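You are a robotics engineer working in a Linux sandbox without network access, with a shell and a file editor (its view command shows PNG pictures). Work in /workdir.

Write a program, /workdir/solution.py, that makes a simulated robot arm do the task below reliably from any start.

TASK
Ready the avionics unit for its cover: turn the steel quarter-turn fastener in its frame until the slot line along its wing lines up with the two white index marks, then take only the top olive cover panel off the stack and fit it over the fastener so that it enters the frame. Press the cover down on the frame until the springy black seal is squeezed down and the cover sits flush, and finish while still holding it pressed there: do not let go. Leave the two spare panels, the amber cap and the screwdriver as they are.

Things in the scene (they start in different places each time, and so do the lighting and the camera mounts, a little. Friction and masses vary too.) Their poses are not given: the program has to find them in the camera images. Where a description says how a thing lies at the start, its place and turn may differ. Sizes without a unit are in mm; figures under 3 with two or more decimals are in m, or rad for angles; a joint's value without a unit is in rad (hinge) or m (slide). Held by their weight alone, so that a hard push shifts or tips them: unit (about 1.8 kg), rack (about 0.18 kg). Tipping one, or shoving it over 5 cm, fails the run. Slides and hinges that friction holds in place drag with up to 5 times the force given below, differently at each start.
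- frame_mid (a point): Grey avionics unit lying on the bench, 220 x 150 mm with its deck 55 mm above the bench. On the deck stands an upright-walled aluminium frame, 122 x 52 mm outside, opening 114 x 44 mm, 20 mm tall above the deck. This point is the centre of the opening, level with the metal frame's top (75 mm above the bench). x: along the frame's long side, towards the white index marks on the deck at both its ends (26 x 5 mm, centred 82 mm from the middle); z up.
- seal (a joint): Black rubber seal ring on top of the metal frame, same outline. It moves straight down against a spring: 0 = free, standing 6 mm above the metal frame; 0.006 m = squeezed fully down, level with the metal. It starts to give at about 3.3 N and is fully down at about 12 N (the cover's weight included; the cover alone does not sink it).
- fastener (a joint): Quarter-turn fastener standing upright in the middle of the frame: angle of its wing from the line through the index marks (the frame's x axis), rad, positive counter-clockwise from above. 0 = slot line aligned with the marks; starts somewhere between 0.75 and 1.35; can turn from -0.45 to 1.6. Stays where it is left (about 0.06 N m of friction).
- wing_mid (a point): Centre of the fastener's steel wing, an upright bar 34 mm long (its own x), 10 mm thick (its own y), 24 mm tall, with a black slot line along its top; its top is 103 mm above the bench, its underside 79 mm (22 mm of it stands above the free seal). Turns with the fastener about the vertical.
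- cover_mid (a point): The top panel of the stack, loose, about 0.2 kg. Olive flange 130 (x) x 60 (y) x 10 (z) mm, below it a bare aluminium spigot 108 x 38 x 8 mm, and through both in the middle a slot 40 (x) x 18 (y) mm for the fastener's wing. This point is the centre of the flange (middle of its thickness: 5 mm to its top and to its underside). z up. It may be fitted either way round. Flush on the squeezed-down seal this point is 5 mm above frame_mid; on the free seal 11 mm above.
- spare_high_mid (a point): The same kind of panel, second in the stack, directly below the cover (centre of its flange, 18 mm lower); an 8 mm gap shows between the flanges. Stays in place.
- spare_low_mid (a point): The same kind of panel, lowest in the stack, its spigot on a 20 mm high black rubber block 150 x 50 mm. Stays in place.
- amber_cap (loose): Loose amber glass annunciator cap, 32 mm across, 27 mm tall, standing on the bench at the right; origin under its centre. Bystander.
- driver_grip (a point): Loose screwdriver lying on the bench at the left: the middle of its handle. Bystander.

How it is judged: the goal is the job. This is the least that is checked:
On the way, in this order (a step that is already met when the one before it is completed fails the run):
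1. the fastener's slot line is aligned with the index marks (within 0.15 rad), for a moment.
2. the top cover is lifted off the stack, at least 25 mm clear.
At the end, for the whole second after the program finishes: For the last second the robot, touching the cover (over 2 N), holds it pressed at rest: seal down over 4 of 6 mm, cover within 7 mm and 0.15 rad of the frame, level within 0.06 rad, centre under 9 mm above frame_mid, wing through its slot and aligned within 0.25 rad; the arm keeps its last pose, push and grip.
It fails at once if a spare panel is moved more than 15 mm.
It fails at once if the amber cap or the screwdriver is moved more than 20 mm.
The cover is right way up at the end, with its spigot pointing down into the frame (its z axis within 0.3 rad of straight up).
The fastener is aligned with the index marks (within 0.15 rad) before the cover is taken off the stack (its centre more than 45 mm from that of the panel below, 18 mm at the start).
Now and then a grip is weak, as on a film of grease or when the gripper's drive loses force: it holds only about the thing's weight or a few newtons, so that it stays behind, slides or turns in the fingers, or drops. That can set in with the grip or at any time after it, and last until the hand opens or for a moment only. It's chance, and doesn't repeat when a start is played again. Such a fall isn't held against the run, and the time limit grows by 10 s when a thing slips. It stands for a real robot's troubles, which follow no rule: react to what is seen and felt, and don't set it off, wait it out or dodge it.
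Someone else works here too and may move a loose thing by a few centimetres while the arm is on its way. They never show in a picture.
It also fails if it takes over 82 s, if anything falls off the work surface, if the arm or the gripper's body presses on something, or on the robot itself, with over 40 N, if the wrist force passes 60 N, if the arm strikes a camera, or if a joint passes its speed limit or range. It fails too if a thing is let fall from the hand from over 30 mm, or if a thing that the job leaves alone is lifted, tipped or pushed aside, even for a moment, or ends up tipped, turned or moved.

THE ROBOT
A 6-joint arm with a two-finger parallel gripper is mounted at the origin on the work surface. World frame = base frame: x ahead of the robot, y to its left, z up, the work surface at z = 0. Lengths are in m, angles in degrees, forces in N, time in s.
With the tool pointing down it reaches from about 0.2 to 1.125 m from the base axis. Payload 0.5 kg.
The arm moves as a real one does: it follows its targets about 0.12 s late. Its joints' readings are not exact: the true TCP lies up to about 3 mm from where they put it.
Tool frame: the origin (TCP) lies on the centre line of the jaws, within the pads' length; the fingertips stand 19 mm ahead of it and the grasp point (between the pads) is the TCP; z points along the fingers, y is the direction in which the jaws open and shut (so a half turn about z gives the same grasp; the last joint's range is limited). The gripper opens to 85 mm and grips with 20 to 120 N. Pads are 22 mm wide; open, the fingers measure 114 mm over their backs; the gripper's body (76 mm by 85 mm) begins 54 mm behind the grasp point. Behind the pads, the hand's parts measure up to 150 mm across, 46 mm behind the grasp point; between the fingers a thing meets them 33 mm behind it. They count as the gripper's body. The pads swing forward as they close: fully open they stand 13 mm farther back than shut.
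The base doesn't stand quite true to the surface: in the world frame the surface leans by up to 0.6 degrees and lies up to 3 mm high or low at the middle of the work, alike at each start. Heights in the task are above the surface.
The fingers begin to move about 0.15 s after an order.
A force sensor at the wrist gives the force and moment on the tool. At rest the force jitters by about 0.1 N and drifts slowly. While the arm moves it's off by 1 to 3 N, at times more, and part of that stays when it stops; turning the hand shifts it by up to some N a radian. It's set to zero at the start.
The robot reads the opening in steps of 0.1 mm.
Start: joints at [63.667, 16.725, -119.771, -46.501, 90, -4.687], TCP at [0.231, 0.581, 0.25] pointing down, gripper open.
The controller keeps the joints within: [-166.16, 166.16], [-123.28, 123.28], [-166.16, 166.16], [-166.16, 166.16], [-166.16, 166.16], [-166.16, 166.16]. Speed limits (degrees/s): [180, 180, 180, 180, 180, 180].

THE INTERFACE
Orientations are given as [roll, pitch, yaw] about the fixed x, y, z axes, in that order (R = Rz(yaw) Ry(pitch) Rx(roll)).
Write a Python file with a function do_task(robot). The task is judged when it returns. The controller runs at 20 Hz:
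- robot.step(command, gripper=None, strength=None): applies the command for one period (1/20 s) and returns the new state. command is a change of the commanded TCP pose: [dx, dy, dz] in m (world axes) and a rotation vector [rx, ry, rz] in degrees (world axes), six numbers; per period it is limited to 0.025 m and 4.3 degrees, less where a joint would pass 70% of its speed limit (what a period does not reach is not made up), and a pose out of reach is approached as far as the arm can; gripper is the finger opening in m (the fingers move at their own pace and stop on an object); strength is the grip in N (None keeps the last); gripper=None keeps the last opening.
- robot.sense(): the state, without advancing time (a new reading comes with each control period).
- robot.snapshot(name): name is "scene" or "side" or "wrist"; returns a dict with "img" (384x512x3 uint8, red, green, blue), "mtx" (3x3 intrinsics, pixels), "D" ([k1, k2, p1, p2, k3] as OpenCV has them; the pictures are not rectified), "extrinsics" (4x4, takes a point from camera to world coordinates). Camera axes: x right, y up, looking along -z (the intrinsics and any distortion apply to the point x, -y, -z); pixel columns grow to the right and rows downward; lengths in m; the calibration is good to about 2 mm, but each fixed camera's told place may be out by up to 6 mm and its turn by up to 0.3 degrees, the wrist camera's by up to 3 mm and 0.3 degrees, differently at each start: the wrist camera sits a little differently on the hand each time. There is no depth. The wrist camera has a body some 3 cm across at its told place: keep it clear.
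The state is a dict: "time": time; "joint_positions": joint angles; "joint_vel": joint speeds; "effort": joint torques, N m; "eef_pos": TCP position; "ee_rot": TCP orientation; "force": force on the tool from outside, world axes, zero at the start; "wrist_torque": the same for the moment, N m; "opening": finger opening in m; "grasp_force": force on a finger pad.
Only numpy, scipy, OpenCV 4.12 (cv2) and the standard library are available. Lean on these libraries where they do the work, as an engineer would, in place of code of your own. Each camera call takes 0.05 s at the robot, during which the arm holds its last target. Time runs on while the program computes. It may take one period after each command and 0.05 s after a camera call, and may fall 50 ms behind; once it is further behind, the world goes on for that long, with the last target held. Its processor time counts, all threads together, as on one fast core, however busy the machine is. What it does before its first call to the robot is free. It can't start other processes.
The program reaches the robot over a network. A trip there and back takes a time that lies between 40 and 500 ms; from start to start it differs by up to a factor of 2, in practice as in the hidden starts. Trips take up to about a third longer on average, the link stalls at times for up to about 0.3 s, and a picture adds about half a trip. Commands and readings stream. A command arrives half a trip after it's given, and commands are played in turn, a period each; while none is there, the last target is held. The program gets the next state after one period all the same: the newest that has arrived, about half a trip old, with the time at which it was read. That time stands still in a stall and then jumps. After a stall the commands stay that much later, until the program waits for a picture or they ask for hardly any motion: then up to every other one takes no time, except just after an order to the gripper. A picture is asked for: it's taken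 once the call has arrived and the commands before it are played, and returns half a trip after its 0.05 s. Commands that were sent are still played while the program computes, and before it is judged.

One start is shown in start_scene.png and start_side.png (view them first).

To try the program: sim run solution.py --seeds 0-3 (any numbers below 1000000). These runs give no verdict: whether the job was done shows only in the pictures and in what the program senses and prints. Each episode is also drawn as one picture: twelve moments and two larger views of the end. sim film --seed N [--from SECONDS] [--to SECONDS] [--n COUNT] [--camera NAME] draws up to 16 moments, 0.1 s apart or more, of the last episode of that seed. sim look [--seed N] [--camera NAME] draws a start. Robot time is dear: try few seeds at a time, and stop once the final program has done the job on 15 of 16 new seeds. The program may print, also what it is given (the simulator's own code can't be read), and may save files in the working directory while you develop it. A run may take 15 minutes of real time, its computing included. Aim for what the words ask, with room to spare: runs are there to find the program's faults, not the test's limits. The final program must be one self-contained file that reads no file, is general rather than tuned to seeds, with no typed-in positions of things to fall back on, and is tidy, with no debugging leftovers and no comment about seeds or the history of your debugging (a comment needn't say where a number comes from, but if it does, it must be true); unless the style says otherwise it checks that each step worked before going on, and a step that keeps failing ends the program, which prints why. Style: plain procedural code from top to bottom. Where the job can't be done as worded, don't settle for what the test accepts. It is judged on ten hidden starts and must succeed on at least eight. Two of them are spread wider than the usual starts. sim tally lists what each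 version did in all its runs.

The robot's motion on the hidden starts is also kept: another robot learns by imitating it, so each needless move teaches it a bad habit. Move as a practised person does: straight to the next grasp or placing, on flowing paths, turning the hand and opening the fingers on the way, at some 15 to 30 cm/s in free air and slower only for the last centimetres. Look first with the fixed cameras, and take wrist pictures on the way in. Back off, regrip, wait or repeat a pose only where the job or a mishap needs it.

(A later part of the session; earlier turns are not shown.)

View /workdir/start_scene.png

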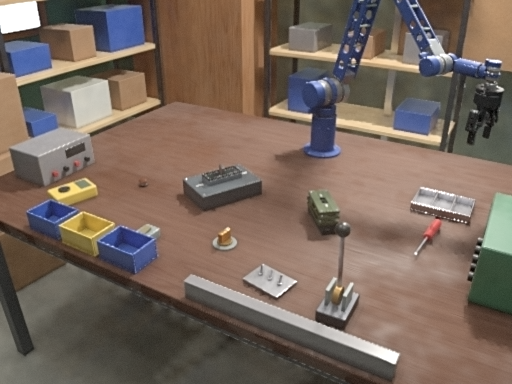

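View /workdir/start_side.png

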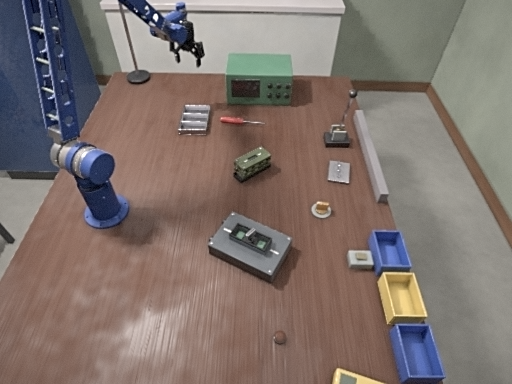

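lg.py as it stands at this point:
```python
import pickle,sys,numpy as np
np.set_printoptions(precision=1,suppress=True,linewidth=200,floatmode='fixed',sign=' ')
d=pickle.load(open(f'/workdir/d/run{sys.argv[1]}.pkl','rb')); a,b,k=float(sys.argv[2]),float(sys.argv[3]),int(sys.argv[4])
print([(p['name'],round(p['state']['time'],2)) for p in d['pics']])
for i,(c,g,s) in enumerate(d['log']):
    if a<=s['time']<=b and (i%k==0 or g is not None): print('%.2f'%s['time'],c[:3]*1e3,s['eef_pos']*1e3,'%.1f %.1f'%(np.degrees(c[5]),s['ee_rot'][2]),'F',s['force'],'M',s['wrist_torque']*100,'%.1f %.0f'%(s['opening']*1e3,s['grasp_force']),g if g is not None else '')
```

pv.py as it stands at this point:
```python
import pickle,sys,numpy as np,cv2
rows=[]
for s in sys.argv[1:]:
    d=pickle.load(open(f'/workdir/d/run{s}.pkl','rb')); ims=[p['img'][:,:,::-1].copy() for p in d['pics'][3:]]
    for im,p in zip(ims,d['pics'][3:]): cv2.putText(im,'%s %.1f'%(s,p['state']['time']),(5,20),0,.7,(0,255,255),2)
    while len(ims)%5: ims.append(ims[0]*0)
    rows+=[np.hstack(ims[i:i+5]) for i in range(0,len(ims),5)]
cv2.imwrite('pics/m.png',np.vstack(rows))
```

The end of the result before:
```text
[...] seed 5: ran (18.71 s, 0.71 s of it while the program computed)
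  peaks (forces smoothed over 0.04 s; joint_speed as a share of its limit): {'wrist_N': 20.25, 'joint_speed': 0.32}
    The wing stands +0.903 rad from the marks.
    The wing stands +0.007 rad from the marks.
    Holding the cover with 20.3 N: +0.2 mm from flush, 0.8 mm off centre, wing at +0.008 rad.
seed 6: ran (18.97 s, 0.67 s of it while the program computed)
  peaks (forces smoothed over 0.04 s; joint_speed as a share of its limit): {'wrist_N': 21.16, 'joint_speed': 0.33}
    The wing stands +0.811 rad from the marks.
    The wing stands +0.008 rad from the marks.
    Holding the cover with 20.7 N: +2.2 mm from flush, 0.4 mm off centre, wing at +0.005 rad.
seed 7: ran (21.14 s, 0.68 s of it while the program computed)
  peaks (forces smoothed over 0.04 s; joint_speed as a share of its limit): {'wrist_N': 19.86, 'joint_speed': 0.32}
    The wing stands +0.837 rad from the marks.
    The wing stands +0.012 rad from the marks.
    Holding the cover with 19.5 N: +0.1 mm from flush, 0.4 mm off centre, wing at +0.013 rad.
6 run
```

```bash
cd /workdir; python3 lg.py 6 3 30 2 | cut -c1-150; python3 pv.py 2 4 6 7; cat > dv.py <<'E'
import pickle,sys,numpy as np
np.set_printoptions(precision=1,suppress=True,linewidth=200,floatmode='fixed',sign=' ')
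for s in sys.argv[1:]:
    d=pickle.load(open(f'/workdir/d/run{s}.pkl','rb')); t0=d['pics'][-2]['state']['time']
    L=[(c,st) for c,g,st in d['log'] if st['time']>t0]; ce=L[-1][0]; ze=L[-1][1]['eef_pos'][2]
    e=np.array([st['eef_pos'][:2]-ce[:2] for c,st in L if ze+.007<st['eef_pos'][2]<ze+.038])*1e3
    f=np.array([st['force']-L[0][1]['force'] for c,st in L if ze+.008<st['eef_pos'][2]])
    W=[st['force'] for c,g,st in d['log'] if st['opening']<.012 ]
    print(s,'dev',e[np.linalg.norm(e,axis=1).argmax()],'F insertion %.1f'%np.linalg.norm(f,axis=1).max(),'F wing %.1f'%np.linalg.norm(W,axis=1).max(),'cmd-meas z %.1f'%((ce[2]-ze)*1e3), 'last',L[-1][1]['force'])
E
python3 dv.py 2 3 4 5 6 7
```

View /workdir/pics/m.png

```text
[('side', 0.23), ('scene', 0.53), ('wrist', 0.86), ('wrist', 3.73), ('wrist', 7.36), ('wrist', 10.03), ('wrist', 14.49), ('wrist', 17.43)]
3.02 [ 457.0  271.0  156.3] [ 399.8  350.3  186.9] 54.6 58.2 F [-0.8  0.0 -0.5] M [-1.0  2.1 -0.6] 85.0 0 
3.12 [ 462.6  263.3  154.0] [ 415.4  328.9  180.5] 54.3 57.2 F [ 0.0  1.0  1.1] M [-1.0  0.3 -0.1] 85.0 0 
3.23 [ 464.7  260.4  153.1] [ 432.1  306.3  173.6] 54.2 56.2 F [ 1.5  0.2  1.4] M [-2.5  0.2  0.6] 85.0 0 
3.33 [ 465.0  260.0  153.0] [ 445.7  287.5  167.8] 54.2 55.3 F [ 0.6  0.3  1.9] M [-4.4 -1.0 -1.0] 85.0 0 
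3.94 [ 464.9  260.0  153.0] [ 464.1  259.5  153.0] 54.0 54.2 F [ 0.2  0.2 -0.5] M [ 0.9 -0.3  0.2] 85.0 0 0.032
3.98 [ 464.7  260.2  152.7] [ 464.1  259.5  152.9] 53.3 54.2 F [ 0.2  0.2 -0.3] M [ 1.3  0.2  0.3] 85.0 0 
4.09 [ 463.2  261.1  148.8] [ 464.0  259.5  152.8] 49.6 54.2 F [ 0.2 -0.1 -0.2] M [-0.1 -0.6  0.7] 85.0 0 
4.18 [ 461.1  262.4  139.0] [ 464.0  259.5  152.7] 44.1 54.2 F [ 0.2  0.0 -0.1] M [-0.3  0.4  1.5] 85.0 0 
4.28 [ 459.6  263.3  128.2] [ 464.5  259.7  152.4] 40.4 52.7 F [ 0.3  0.8  0.2] M [-1.1  1.5  0.3] 77.2 0 
4.38 [ 459.3  263.4  120.6] [ 466.2  260.4  150.0] 39.5 49.0 F [ 0.6  1.0  1.2] M [ 0.3 -0.9 -0.1] 63.4 0 
4.49 [ 459.3  263.4  114.4] [ 466.1  261.3  141.2] 39.5 43.8 F [ 1.1 -1.0 -0.0] M [-2.5 -1.5  2.0] 47.4 0 
4.57 [ 459.3  263.4  109.0] [ 464.8  261.6  133.0] 39.5 41.2 F [ 0.5 -0.9  0.7] M [-3.5 -0.3  0.7] 35.7 0 
4.69 [ 459.3  263.4  106.7] [ 463.4  261.8  122.2] 39.5 39.6 F [-0.0 -0.8  0.8] M [-0.7 -0.1  1.0] 32.0 0 
4.79 [ 459.3  263.4  106.5] [ 462.2  262.1  115.7] 39.5 39.4 F [ 1.2 -0.8  0.4] M [-2.2 -0.5  1.2] 32.0 0 0.024
4.84 [ 459.3  263.4  106.5] [ 461.6  262.3  112.7] 39.5 39.4 F [ 1.1 -0.0 -0.2] M [-1.2 -1.8  1.8] 32.0 0 0.021
4.89 [ 459.3  263.4  106.5] [ 461.0  262.5  110.1] 39.5 39.4 F [ 0.9 -0.2 -0.5] M [-1.6  0.0  1.1] 32.0 0 0.018000000000000002
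4.94 [ 459.3  263.4  106.5] [ 460.5  262.7  108.3] 39.5 39.4 F [ 0.6 -0.2 -0.2] M [-3.0 -0.3  1.8] 32.0 0 0.015000000000000003
4.98 [ 459.3  263.4  106.5] [ 460.1  262.8  107.4] 39.5 39.5 F [ 0.3 -0.8 -0.5] M [-3.1  0.5  0.7] 32.0 0 0.012000000000000004
5.03 [ 459.3  263.4  106.5] [ 459.9  263.1  106.9] 39.5 39.5 F [ 0.2 -0.4  0.2] M [-1.6  0.8  0.9] 32.0 0 0.009000000000000005
5.08 [ 459.3  263.4  106.5] [ 459.8  263.2  106.8] 39.5 39.5 F [ 0.4 -0.6  0.0] M [-3.0  0.1  0.3] 32.0 0 0.006000000000000005
5.13 [ 459.3  263.4  106.5] [ 459.7  263.4  106.9] 39.5 39.5 F [ 0.5 -0.6 -0.2] M [-2.0 -1.0  0.7] 26.0 0 0.003000000000000006
5.18 [ 459.3  263.4  106.5] [ 459.6  263.5  106.9] 39.5 39.5 F [ 0.1 -0.7 -0.1] M [-1.9  0.2  1.3] 21.2 0 0.0
5.28 [ 459.3  263.4  106.5] [ 459.4  263.5  106.8] 39.5 39.5 F [ 0.4 -0.6 -0.1] M [-2.8  0.2  1.4] 15.2 0 
5.39 [ 459.3  263.4  106.5] [ 459.3  263.6  106.8] 39.5 39.6 F [-1.8 -1.3  6.3] M [-11.3  41.2  18.3] 9.0 33 
5.47 [ 459.3  263.4  106.5] [ 459.4  263.6  106.9] 38.7 39.6 F [-1.3 -1.6  5.3] M [-21.8  36.6  19.4] 8.8 41 
5.58 [ 459.3  263.4  106.5] [ 459.4  263.6  106.9] 34.7 39.6 F [-1.3 -1.6  5.1] M [-21.6  37.0  18.6] 8.8 41 
5.69 [ 459.3  263.4  106.5] [ 459.4  263.6  106.9] 28.7 39.5 F [-1.7 -1.5  5.4] M [-22.3  36.3  22.7] 8.8 41 
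5.79 [ 459.3  263.4  106.5] [ 459.4  263.6  106.9] 22.5 38.2 F [-2.1 -2.1  5.3] M [-23.9  35.7  26.1] 8.8 41 
5.88 [ 459.3  263.4  106.5] [ 459.3  263.6  106.9] 16.3 34.8 F [-0.1 -1.8  4.5] M [-28.7  29.7  28.3] 8.8 41 
5.99 [ 459.3  263.4  106.5] [ 459.4  263.6  106.9] 10.1 28.8 F [-0.7 -1.5  5.1] M [-40.4  26.3  27.6] 8.8 41 
6.09 [ 459.3  263.4  106.5] [ 459.4  263.6  106.9] 3.9 22.7 F [-1.7 -4.2  6.7] M [-50.8  24.5  28.1] 8.8 41 
6.18 [ 459.3  263.4  106.5] [ 459.4  263.5  106.9] -2.1 17.1 F [-1.1 -3.9  5.5] M [-55.5  24.5  28.9] 8.8 41 
6.28 [ 459.3  263.4  106.5] [ 459.4  263.5  106.9] -6.1 10.9 F [-0.4 -4.1  7.0] M [-60.7  28.5  28.7] 8.8 42 
6.39 [ 459.3  263.4  106.5] [ 459.4  263.5  106.9] -7.0 4.2 F [-0.8 -3.8  6.0] M [-65.0  30.9  30.4] 8.8 42 
6.48 [ 459.3  263.4  106.5] [ 459.4  263.4  106.9] -7.0 -1.1 F [-0.9 -4.2  5.1] M [-70.3  36.8  30.9] 8.9 42 
6.59 [ 459.3  263.4  106.5] [ 459.4  263.4  106.9] -7.0 -5.2 F [-1.2 -6.0  5.6] M [-73.6  38.9  31.3] 8.9 42 0.085
6.68 [ 459.3  263.4  106.5] [ 459.4  263.4  106.9] -7.0 -6.5 F [-0.8 -5.3  6.0] M [-74.4  42.1  30.9] 8.9 42 
6.79 [ 459.3  263.4  106.5] [ 459.4  263.4  106.9] -7.0 -6.8 F [-0.8 -5.4  6.5] M [-75.5  41.4  30.3] 8.9 42 
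6.89 [ 459.3  263.4  106.5] [ 459.4  263.4  106.9] -7.0 -6.9 F [ 0.3 -5.0  1.8] M [-63.6  15.8  27.4] 9.4 25 
6.98 [ 459.3  263.4  106.5] [ 459.3  263.5  106.8] -7.0 -7.0 F [ 0.4 -1.7 -0.0] M [-5.6  0.4  6.3] 22.1 0 
7.57 [ 459.3  263.4  106.9] [ 459.3  263.6  106.9] -7.0 -7.0 F [ 0.7 -1.9  0.2] M [-5.8 -2.0  5.7] 85.0 0 0.085
7.66 [ 459.3  263.4  112.1] [ 459.3  263.6  106.8] -7.0 -7.0 F [ 0.8 -1.7  0.3] M [-6.4 -1.3  6.5] 85.0 0 
7.76 [ 459.3  263.4  124.1] [ 459.4  263.6  106.8] -7.0 -7.0 F [ 0.9 -1.8  0.2] M [-6.2 -1.2  6.3] 85.0 0 
7.87 [ 459.6  262.9  133.2] [ 459.0  263.4  106.5] -7.0 -7.0 F [ 0.7 -1.8  1.2] M [-5.5 -2.2  5.5] 85.0 0 
7.96 [ 461.4  259.7  135.2] [ 456.8  262.5  108.2] -7.0 -7.0 F [ 1.0 -2.2 -0.8] M [-5.3 -1.2  5.0] 85.0 0 
8.07 [ 466.4  250.9  135.2] [ 454.9  261.6  118.9] -7.1 -7.0 F [ 0.1 -2.8 -1.0] M [-5.3  0.2  5.6] 85.0 0 
8.17 [ 475.2  235.4  135.2] [ 456.2  262.2  129.2] -7.4 -6.9 F [ 1.0 -1.1  1.0] M [-3.0 -1.0  6.0] 85.0 0 
8.26 [ 487.1  214.3  135.2] [ 459.0  260.5  133.7] -7.7 -6.8 F [ 1.2 -0.5 -1.0] M [ 0.9 -1.2  5.7] 85.0 0 
8.37 [ 500.6  190.5  135.2] [ 464.8  251.6  134.7] -8.1 -6.9 F [-0.7 -1.7  0.7] M [ 0.3  0.9  5.8] 85.0 0 
8.47 [ 514.3  166.1  135.2] [ 473.8  236.5  135.1] -8.4 -7.2 F [ 0.2 -0.6  0.0] M [-1.2 -0.1  5.8] 85.0 0 
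8.56 [ 528.1  141.8  135.2] [ 484.7  217.8  135.9] -8.8 -7.5 F [ 1.2  0.1  1.3] M [-3.1  0.3  5.6] 85.0 0 
8.67 [ 541.8  117.5  135.2] [ 499.5  192.5  137.7] -9.2 -7.9 F [ 1.2 -2.2  1.1] M [-4.1 -0.4  4.9] 85.0 0 
8.76 [ 555.6   93.1  135.2] [ 512.6  170.2  139.8] -9.6 -8.3 F [ 0.2 -2.3  1.9] M [-5.4 -1.6  5.6] 85.0 0 
8.87 [ 569.3   68.8  135.2] [ 527.8  143.8  140.9] -9.9 -8.7 F [ 1.1 -2.4  1.3] M [-6.9 -0.6  6.1] 85.0 0 
8.97 [ 583.1   44.5  135.2] [ 541.6  119.4  141.1] -10.3 -9.1 F [ 1.7 -1.3 -0.1] M [-5.7 -1.6  6.5] 85.0 0 
9.07 [ 596.9   20.2  135.2] [ 555.3   95.0  141.3] -10.7 -9.5 F [ 1.4 -1.9  0.8] M [-5.3 -1.2  6.5] 85.0 0 
9.17 [610.6  -4.1 135.2] [ 569.1   70.7  141.4] -11.1 -9.9 F [-0.0 -1.9  1.5] M [-5.7  0.0  5.2] 85.0 0 
9.26 [623.5 -26.9 135.2] [ 581.7   48.4  141.5] -11.4 -10.2 F [ 0.6 -2.7 -1.3] M [-5.6 -1.1  7.2] 85.0 0 
9.37 [634.0 -45.5 134.8] [ 596.6   22.0  141.6] -11.7 -10.6 F [ 3.2 -1.8 -0.3] M [-5.7 -1.3  6.5] 85.0 0 
9.47 [640.9 -57.7 132.8] [610.3  -2.2 141.8] -11.9 -11.0 F [ 0.6 -1.2  0.2] M [-6.3 -0.9  5.9] 85.0 0 
9.56 [644.1 -63.4 130.2] [622.1 -23.1 141.9] -12.0 -11.4 F [ 1.2 -2.6 -0.7] M [-8.3 -2.6  7.0] 85.0 0 
9.67 [645.0 -64.9 129.1] [633.9 -43.8 141.1] -12.0 -11.7 F [ 1.5 -2.1 -0.3] M [-9.6 -2.4  5.6] 85.0 0 
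10.15 [644.9 -65.0 128.6] [644.5 -64.8 129.1] -12.0 -12.0 F [ 0.8 -1.3  0.4] M [-4.4  0.0  5.6] 85.0 0 0.078
10.24 [644.0 -65.2 122.7] [644.6 -64.8 129.1] -12.3 -12.0 F [ 0.7 -1.5  0.5] M [-5.5 -1.1  5.6] 85.0 0 
10.34 [641.7 -65.5 108.5] [644.7 -64.8 129.2] -12.9 -12.0 F [ 0.6 -1.5  0.4] M [-4.6 -0.8  5.3] 85.0 0 
10.44 [640.0 -65.8  94.4] [644.8 -64.8 128.4] -13.4 -12.0 F [ 0.3 -1.4 -0.2] M [-5.4  1.2  6.1] 84.5 0 
10.53 [639.7 -65.8  86.1] [646.6 -65.1 125.4] -13.5 -12.1 F [ 1.2 -0.8  0.1] M [-6.0 -0.6  6.2] 78.1 0 
10.65 [639.7 -65.8  79.8] [646.1 -65.9 112.2] -13.5 -12.8 F [ 0.6 -3.7  0.7] M [-6.4 -1.3  7.0] 78.0 0 
10.73 [639.7 -65.8  74.4] [643.6 -66.1  99.5] -13.5 -13.1 F [ 0.8 -2.3 -1.8] M [-5.6  0.4  5.0] 78.0 0 
10.85 [639.7 -65.8  72.2] [641.3 -66.1  87.0] -13.5 -13.4 F [ 1.1 -2.4  0.2] M [-6.6  0.1  7.5] 78.0 0 
10.94 [639.7 -65.8  72.0] [640.8 -66.0  80.8] -13.5 -13.4 F [-0.2 -2.0  0.6] M [-5.9  0.1  5.9] 78.0 0 0.074
11.00 [639.7 -65.8  72.0] [640.6 -66.0  77.6] -13.5 -13.4 F [ 1.0 -1.7  0.8] M [-5.6 -1.4  6.8] 78.0 0 0.071
11.04 [639.7 -65.8  72.0] [640.4 -65.9  75.5] -13.5 -13.4 F [ 0.2 -1.6  0.9] M [-5.9 -0.6  7.2] 78.0 0 0.06799999999999999
11.10 [639.7 -65.8  72.0] [640.1 -65.9  73.5] -13.5 -13.4 F [ 0.2 -1.9  0.0] M [-6.3 -0.8  6.6] 78.0 0 0.06499999999999999
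11.15 [639.7 -65.8  72.0] [639.9 -65.9  72.6] -13.5 -13.4 F [ 1.3 -1.6 -0.0] M [-6.1 -1.7  6.4] 78.0 0 0.061999999999999986
11.19 [639.7 -65.8  72.0] [639.9 -65.9  72.3] -13.5 -13.5 F [ 1.0 -2.0 -0.0] M [-6.2 -1.4  7.4] 78.0 0 0.05899999999999998
11.24 [639.7 -65.8  72.0] [639.9 -65.9  72.3] -13.5 -13.5 F [ 0.8 -2.0  0.3] M [-5.9 -1.4  6.7] 78.0 0 0.05599999999999998
11.30 [639.7 -65.8  72.0] [639.9 -65.9  72.4] -13.5 -13.5 F [ 0.8 -1.9  0.1] M [-6.2 -1.4  7.1] 73.7 0 0.05299999999999998
11.35 [639.7 -65.8  72.0] [639.9 -65.9  72.3] -13.5 -13.5 F [ 0.9 -1.8  0.2] M [-6.5 -0.6  8.2] 70.5 0 0.0
11.45 [639.7 -65.8  72.0] [639.9 -65.9  72.3] -13.5 -13.5 F [ 0.8 -1.9  0.2] M [-6.3 -0.6  7.0] 64.5 0 
11.55 [639.7 -65.8  72.0] [640.3 -65.9  72.6] -13.5 -13.5 F [-2.3 -0.8 14.0] M [ 15.0  52.9   7.1] 59.1 37 
11.64 [639.7 -65.8  72.3] [640.7 -66.0  73.0] -13.5 -13.5 F [ 0.4 -1.9  5.4] M [  2.1  10.8   7.0] 58.3 66 
11.74 [639.7 -65.8  77.5] [640.6 -66.0  72.9] -13.5 -13.5 F [ 0.4 -1.9  5.6] M [-0.7  8.4  7.7] 58.3 66 
11.85 [639.7 -65.8  93.1] [640.6 -66.0  72.9] -13.5 -13.5 F [ 0.5 -1.9  5.6] M [-0.2  8.1  7.2] 58.3 66 
11.95 [639.7 -65.8 117.0] [640.6 -66.0  72.9] -13.5 -13.5 F [ 0.5 -2.0  5.5] M [ 0.4  8.1  7.8] 58.3 66 
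12.04 [639.7 -65.8 140.9] [638.7 -65.6  73.2] -13.5 -13.5 F [-0.1 -1.5 -3.0] M [-4.3 -0.0  7.2] 58.3 66 
12.13 [639.6 -65.8 156.5] [636.3 -65.2  82.6] -13.5 -13.5 F [ 1.5 -2.2 -1.8] M [-5.7 -5.3  7.5] 58.3 66 
12.22 [638.8 -64.3 161.7] [634.0 -64.8 100.8] -13.4 -13.5 F [ 0.3 -1.1 -1.9] M [-5.1  1.3  7.2] 58.3 66 
12.22 [635.6 -58.5 162.0] [634.0 -64.8 100.8] -13.3 -13.5 F [ 0.3 -1.1 -1.9] M [-5.1  1.3  7.2] 58.3 66 
12.43 [628.9 -46.3 162.0] [635.3 -65.0 145.0] -13.1 -13.5 F [ 0.4 -1.6  0.2] M [-4.7 -2.5  7.5] 58.3 66 
12.54 [618.6 -27.7 162.0] [636.3 -65.2 151.7] -12.7 -13.5 F [ 1.1 -2.1 -1.3] M [-7.4 -5.2  8.3] 58.3 66 
12.64 [605.9  -4.8 162.0] [636.3 -65.2 155.8] -12.3 -13.5 F [ 1.0 -2.8 -1.2] M [-6.5 -4.4  7.1] 58.3 66 
12.74 [ 592.5   19.6  162.0] [636.8 -63.8 160.4] -11.9 -13.7 F [-0.5 -2.8 -1.6] M [-13.0  -3.6   6.9] 58.3 66 
12.85 [ 579.0   44.0  162.0] [633.0 -53.5 162.9] -11.4 -13.5 F [-0.4 -2.5 -1.6] M [-13.8  -7.2   5.6] 58.3 66 
12.94 [ 565.5   68.4  162.0] [623.9 -37.3 162.8] -10.9 -13.2 F [ 1.8 -2.8 -0.8] M [-10.6  -5.9   6.7] 58.3 66 
13.03 [ 552.1   92.8  162.0] [612.3 -16.6 162.5] -10.5 -12.7 F [ 1.0 -3.1 -3.7] M [-7.1 -2.9  7.8] 58.3 66 
13.13 [ 538.6  117.2  162.0] [ 599.0    7.8  162.5] -10.0 -12.2 F [ 3.7 -0.4 -1.5] M [-5.6 -1.3  6.2] 58.3 66 
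13.24 [ 525.1  141.6  162.0] [ 584.5   34.4  162.6] -9.5 -11.7 F [ 0.8 -2.1 -3.0] M [-4.9 -2.5  6.1] 58.3 66 
13.34 [ 511.6  166.0  162.0] [ 571.0   59.0  162.7] -9.1 -11.2 F [ 1.5 -3.7 -3.3] M [-6.8 -2.0  7.0] 58.3 66 
13.45 [ 498.1  190.4  162.0] [ 556.4   85.5  162.8] -8.6 -10.7 F [-0.4 -2.8 -2.7] M [-5.2 -2.8  7.3] 58.3 66 
13.55 [ 484.9  214.3  162.0] [ 542.9  109.9  162.8] -8.2 -10.2 F [ 0.4  0.2 -2.4] M [-6.9 -2.0  8.1] 58.3 66 
13.64 [ 473.3  235.4  161.6] [ 530.6  132.3  162.8] -7.8 -9.8 F [ 1.8 -1.3 -2.2] M [-6.2 -0.8  7.5] 58.3 66 
13.75 [ 464.6  251.0  156.2] [ 516.0  158.7  162.8] -7.5 -9.3 F [ 2.4 -1.7 -0.8] M [-5.6 -1.2  6.3] 58.3 66 
13.82 [ 459.8  259.8  143.7] [ 505.9  177.0  162.8] -7.3 -9.0 F [ 2.4 -2.9 -0.4] M [-5.4 -2.1  6.7] 58.3 66 
13.95 [ 458.0  263.1  134.1] [ 489.3  207.1  162.8] -7.3 -8.4 F [ 0.6 -1.8 -1.9] M [-4.2 -1.0  6.4] 58.3 66 
14.04 [ 457.7  263.6  132.0] [ 478.1  227.4  162.7] -7.2 -8.0 F [ 0.8 -2.3 -1.4] M [-0.6 -0.2  6.5] 58.3 66 
14.69 [ 457.8  263.6  132.0] [ 458.0  263.7  133.4] -7.2 -7.2 F [ 0.9 -1.8 -1.2] M [-5.9 -0.3  6.6] 58.3 66 
14.79 [ 458.1  263.7  132.0] [ 458.0  263.6  133.0] -7.3 -7.2 F [ 0.6 -1.6 -1.3] M [-7.0 -0.6  6.8] 58.3 66 
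14.89 [ 458.4  263.7  131.9] [ 457.9  263.6  132.7] -7.3 -7.2 F [ 0.6 -1.5 -1.1] M [-5.8 -0.2  6.4] 58.3 66 
14.99 [ 458.6  263.8  130.3] [ 457.9  263.5  132.5] -7.3 -7.2 F [ 0.7 -1.6 -1.1] M [-5.5 -1.0  5.5] 58.3 66 
15.09 [ 458.6  263.8  126.5] [ 457.8  263.6  132.3] -7.3 -7.3 F [ 0.8 -1.7 -1.1] M [-5.8 -1.7  6.7] 58.3 66 
15.18 [ 458.6  263.8  122.1] [ 457.8  263.5  131.8] -7.3 -7.3 F [ 0.9 -1.5 -1.2] M [-5.9 -0.8  7.0] 58.3 66 
15.28 [ 458.6  263.8  117.7] [ 458.3  263.7  130.4] -7.3 -7.3 F [ 0.7 -1.5 -1.6] M [-5.4 -1.0  5.6] 58.3 66 
15.38 [ 458.6  263.8  113.2] [ 459.1  264.1  127.3] -7.3 -7.3 F [ 0.7 -0.6 -1.2] M [-4.0 -0.6  5.0] 58.3 66 
15.49 [ 458.6  263.8  108.8] [ 459.2  264.1  122.4] -7.3 -7.3 F [ 0.6 -2.0 -1.9] M [-5.1 -0.8  5.0] 58.3 66 
15.57 [ 458.6  263.8  104.4] [ 458.9  264.0  118.8] -7.3 -7.3 F [ 0.1 -1.2 -1.9] M [-5.7 -1.1  5.5] 58.3 66 
15.68 [ 458.6  263.8  100.0] [ 458.7  263.9  114.2] -7.3 -7.3 F [ 1.2 -1.4 -1.4] M [-5.4 -1.0  5.3] 58.3 66 
15.79 [ 458.6  263.8   95.5] [ 458.7  263.9  109.1] -7.3 -7.3 F [ 0.8 -2.3 -0.8] M [-5.0 -2.1  7.0] 58.3 66 
15.88 [ 458.6  263.8   92.0] [ 458.6  263.9  105.1] -7.3 -7.3 F [ 1.0 -1.7 -1.9] M [-5.9 -1.7  6.0] 58.3 66 
15.99 [ 458.6  263.8   90.3] [ 458.6  263.9  100.3] -7.3 -7.3 F [ 0.9 -1.3 -1.5] M [-5.2 -2.1  6.1] 58.3 66 
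16.09 [ 458.6  263.8   89.1] [ 458.6  263.9   95.9] -7.3 -7.3 F [-0.1 -0.9 -0.8] M [-4.7 -0.1  5.0] 58.3 66 
16.18 [ 458.6  263.8   88.0] [ 458.5  263.9   92.7] -7.3 -7.3 F [-1.0 -3.0  2.8] M [-19.5  33.1   6.8] 58.3 66 
16.29 [ 458.6  263.8   86.9] [ 458.5  263.9   91.0] -7.3 -7.3 F [-2.5 -3.3  4.6] M [-27.4  52.9   5.8] 58.3 66 
16.38 [ 458.6  263.8   85.7] [ 458.5  263.9   90.2] -7.3 -7.3 F [-3.2 -3.0  6.2] M [-33.2  67.1   5.1] 58.3 66 
16.48 [ 458.6  263.8   84.6] [ 458.5  263.9   89.2] -7.3 -7.3 F [-3.6 -3.0  7.6] M [-39.3  80.0   5.9] 58.3 67 
16.59 [ 458.6  263.8   83.9] [ 458.5  263.9   88.2] -7.3 -7.3 F [-4.1 -3.1  8.6] M [-44.1  93.8   4.7] 58.3 67 
16.68 [ 458.6  263.8   83.7] [ 458.5  263.9   87.4] -7.3 -7.3 F [-4.9 -3.6 10.2] M [-49.3 105.3   5.6] 58.3 67 
16.79 [ 458.6  263.8   83.6] [ 459.1  264.1   87.1] -7.3 -7.3 F [-5.9 -4.2 17.0] M [-78.0 130.4   5.8] 58.3 68 
16.89 [ 458.6  263.8   83.6] [ 459.5  264.2   87.1] -7.3 -7.3 F [-6.7 -4.2 19.6] M [-89.0 144.9   5.4] 58.3 68 
16.99 [ 458.6  263.8   83.6] [ 459.6  264.2   87.1] -7.3 -7.3 F [-7.0 -4.5 19.7] M [-91.4 147.8   5.7] 58.3 68 
2 dev [ 1.8  1.0] F insertion 1.3 F wing 11.4 cmd-meas z -4.2 last [-8.1 -1.9 15.8]
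3 dev [ 2.4 -2.4] F insertion 1.6 F wing 10.6 cmd-meas z -3.3 last [-6.2  2.0 14.5]
4 dev [-0.3  0.8] F insertion 1.5 F wing 6.7 cmd-meas z -2.3 last [-8.5  0.7 16.8]
5 dev [ 0.8 -0.4] F insertion 1.6 F wing 13.2 cmd-meas z -2.1 last [-7.3  1.1 18.8]
6 dev [ 0.8  0.5] F insertion 1.2 F wing 8.4 cmd-meas z -3.5 last [-7.0 -4.5 19.7]
7 dev [ 0.1 -0.3] F insertion 1.2 F wing 10.2 cmd-meas z -2.6 last [-7.1  3.1 17.8]
```

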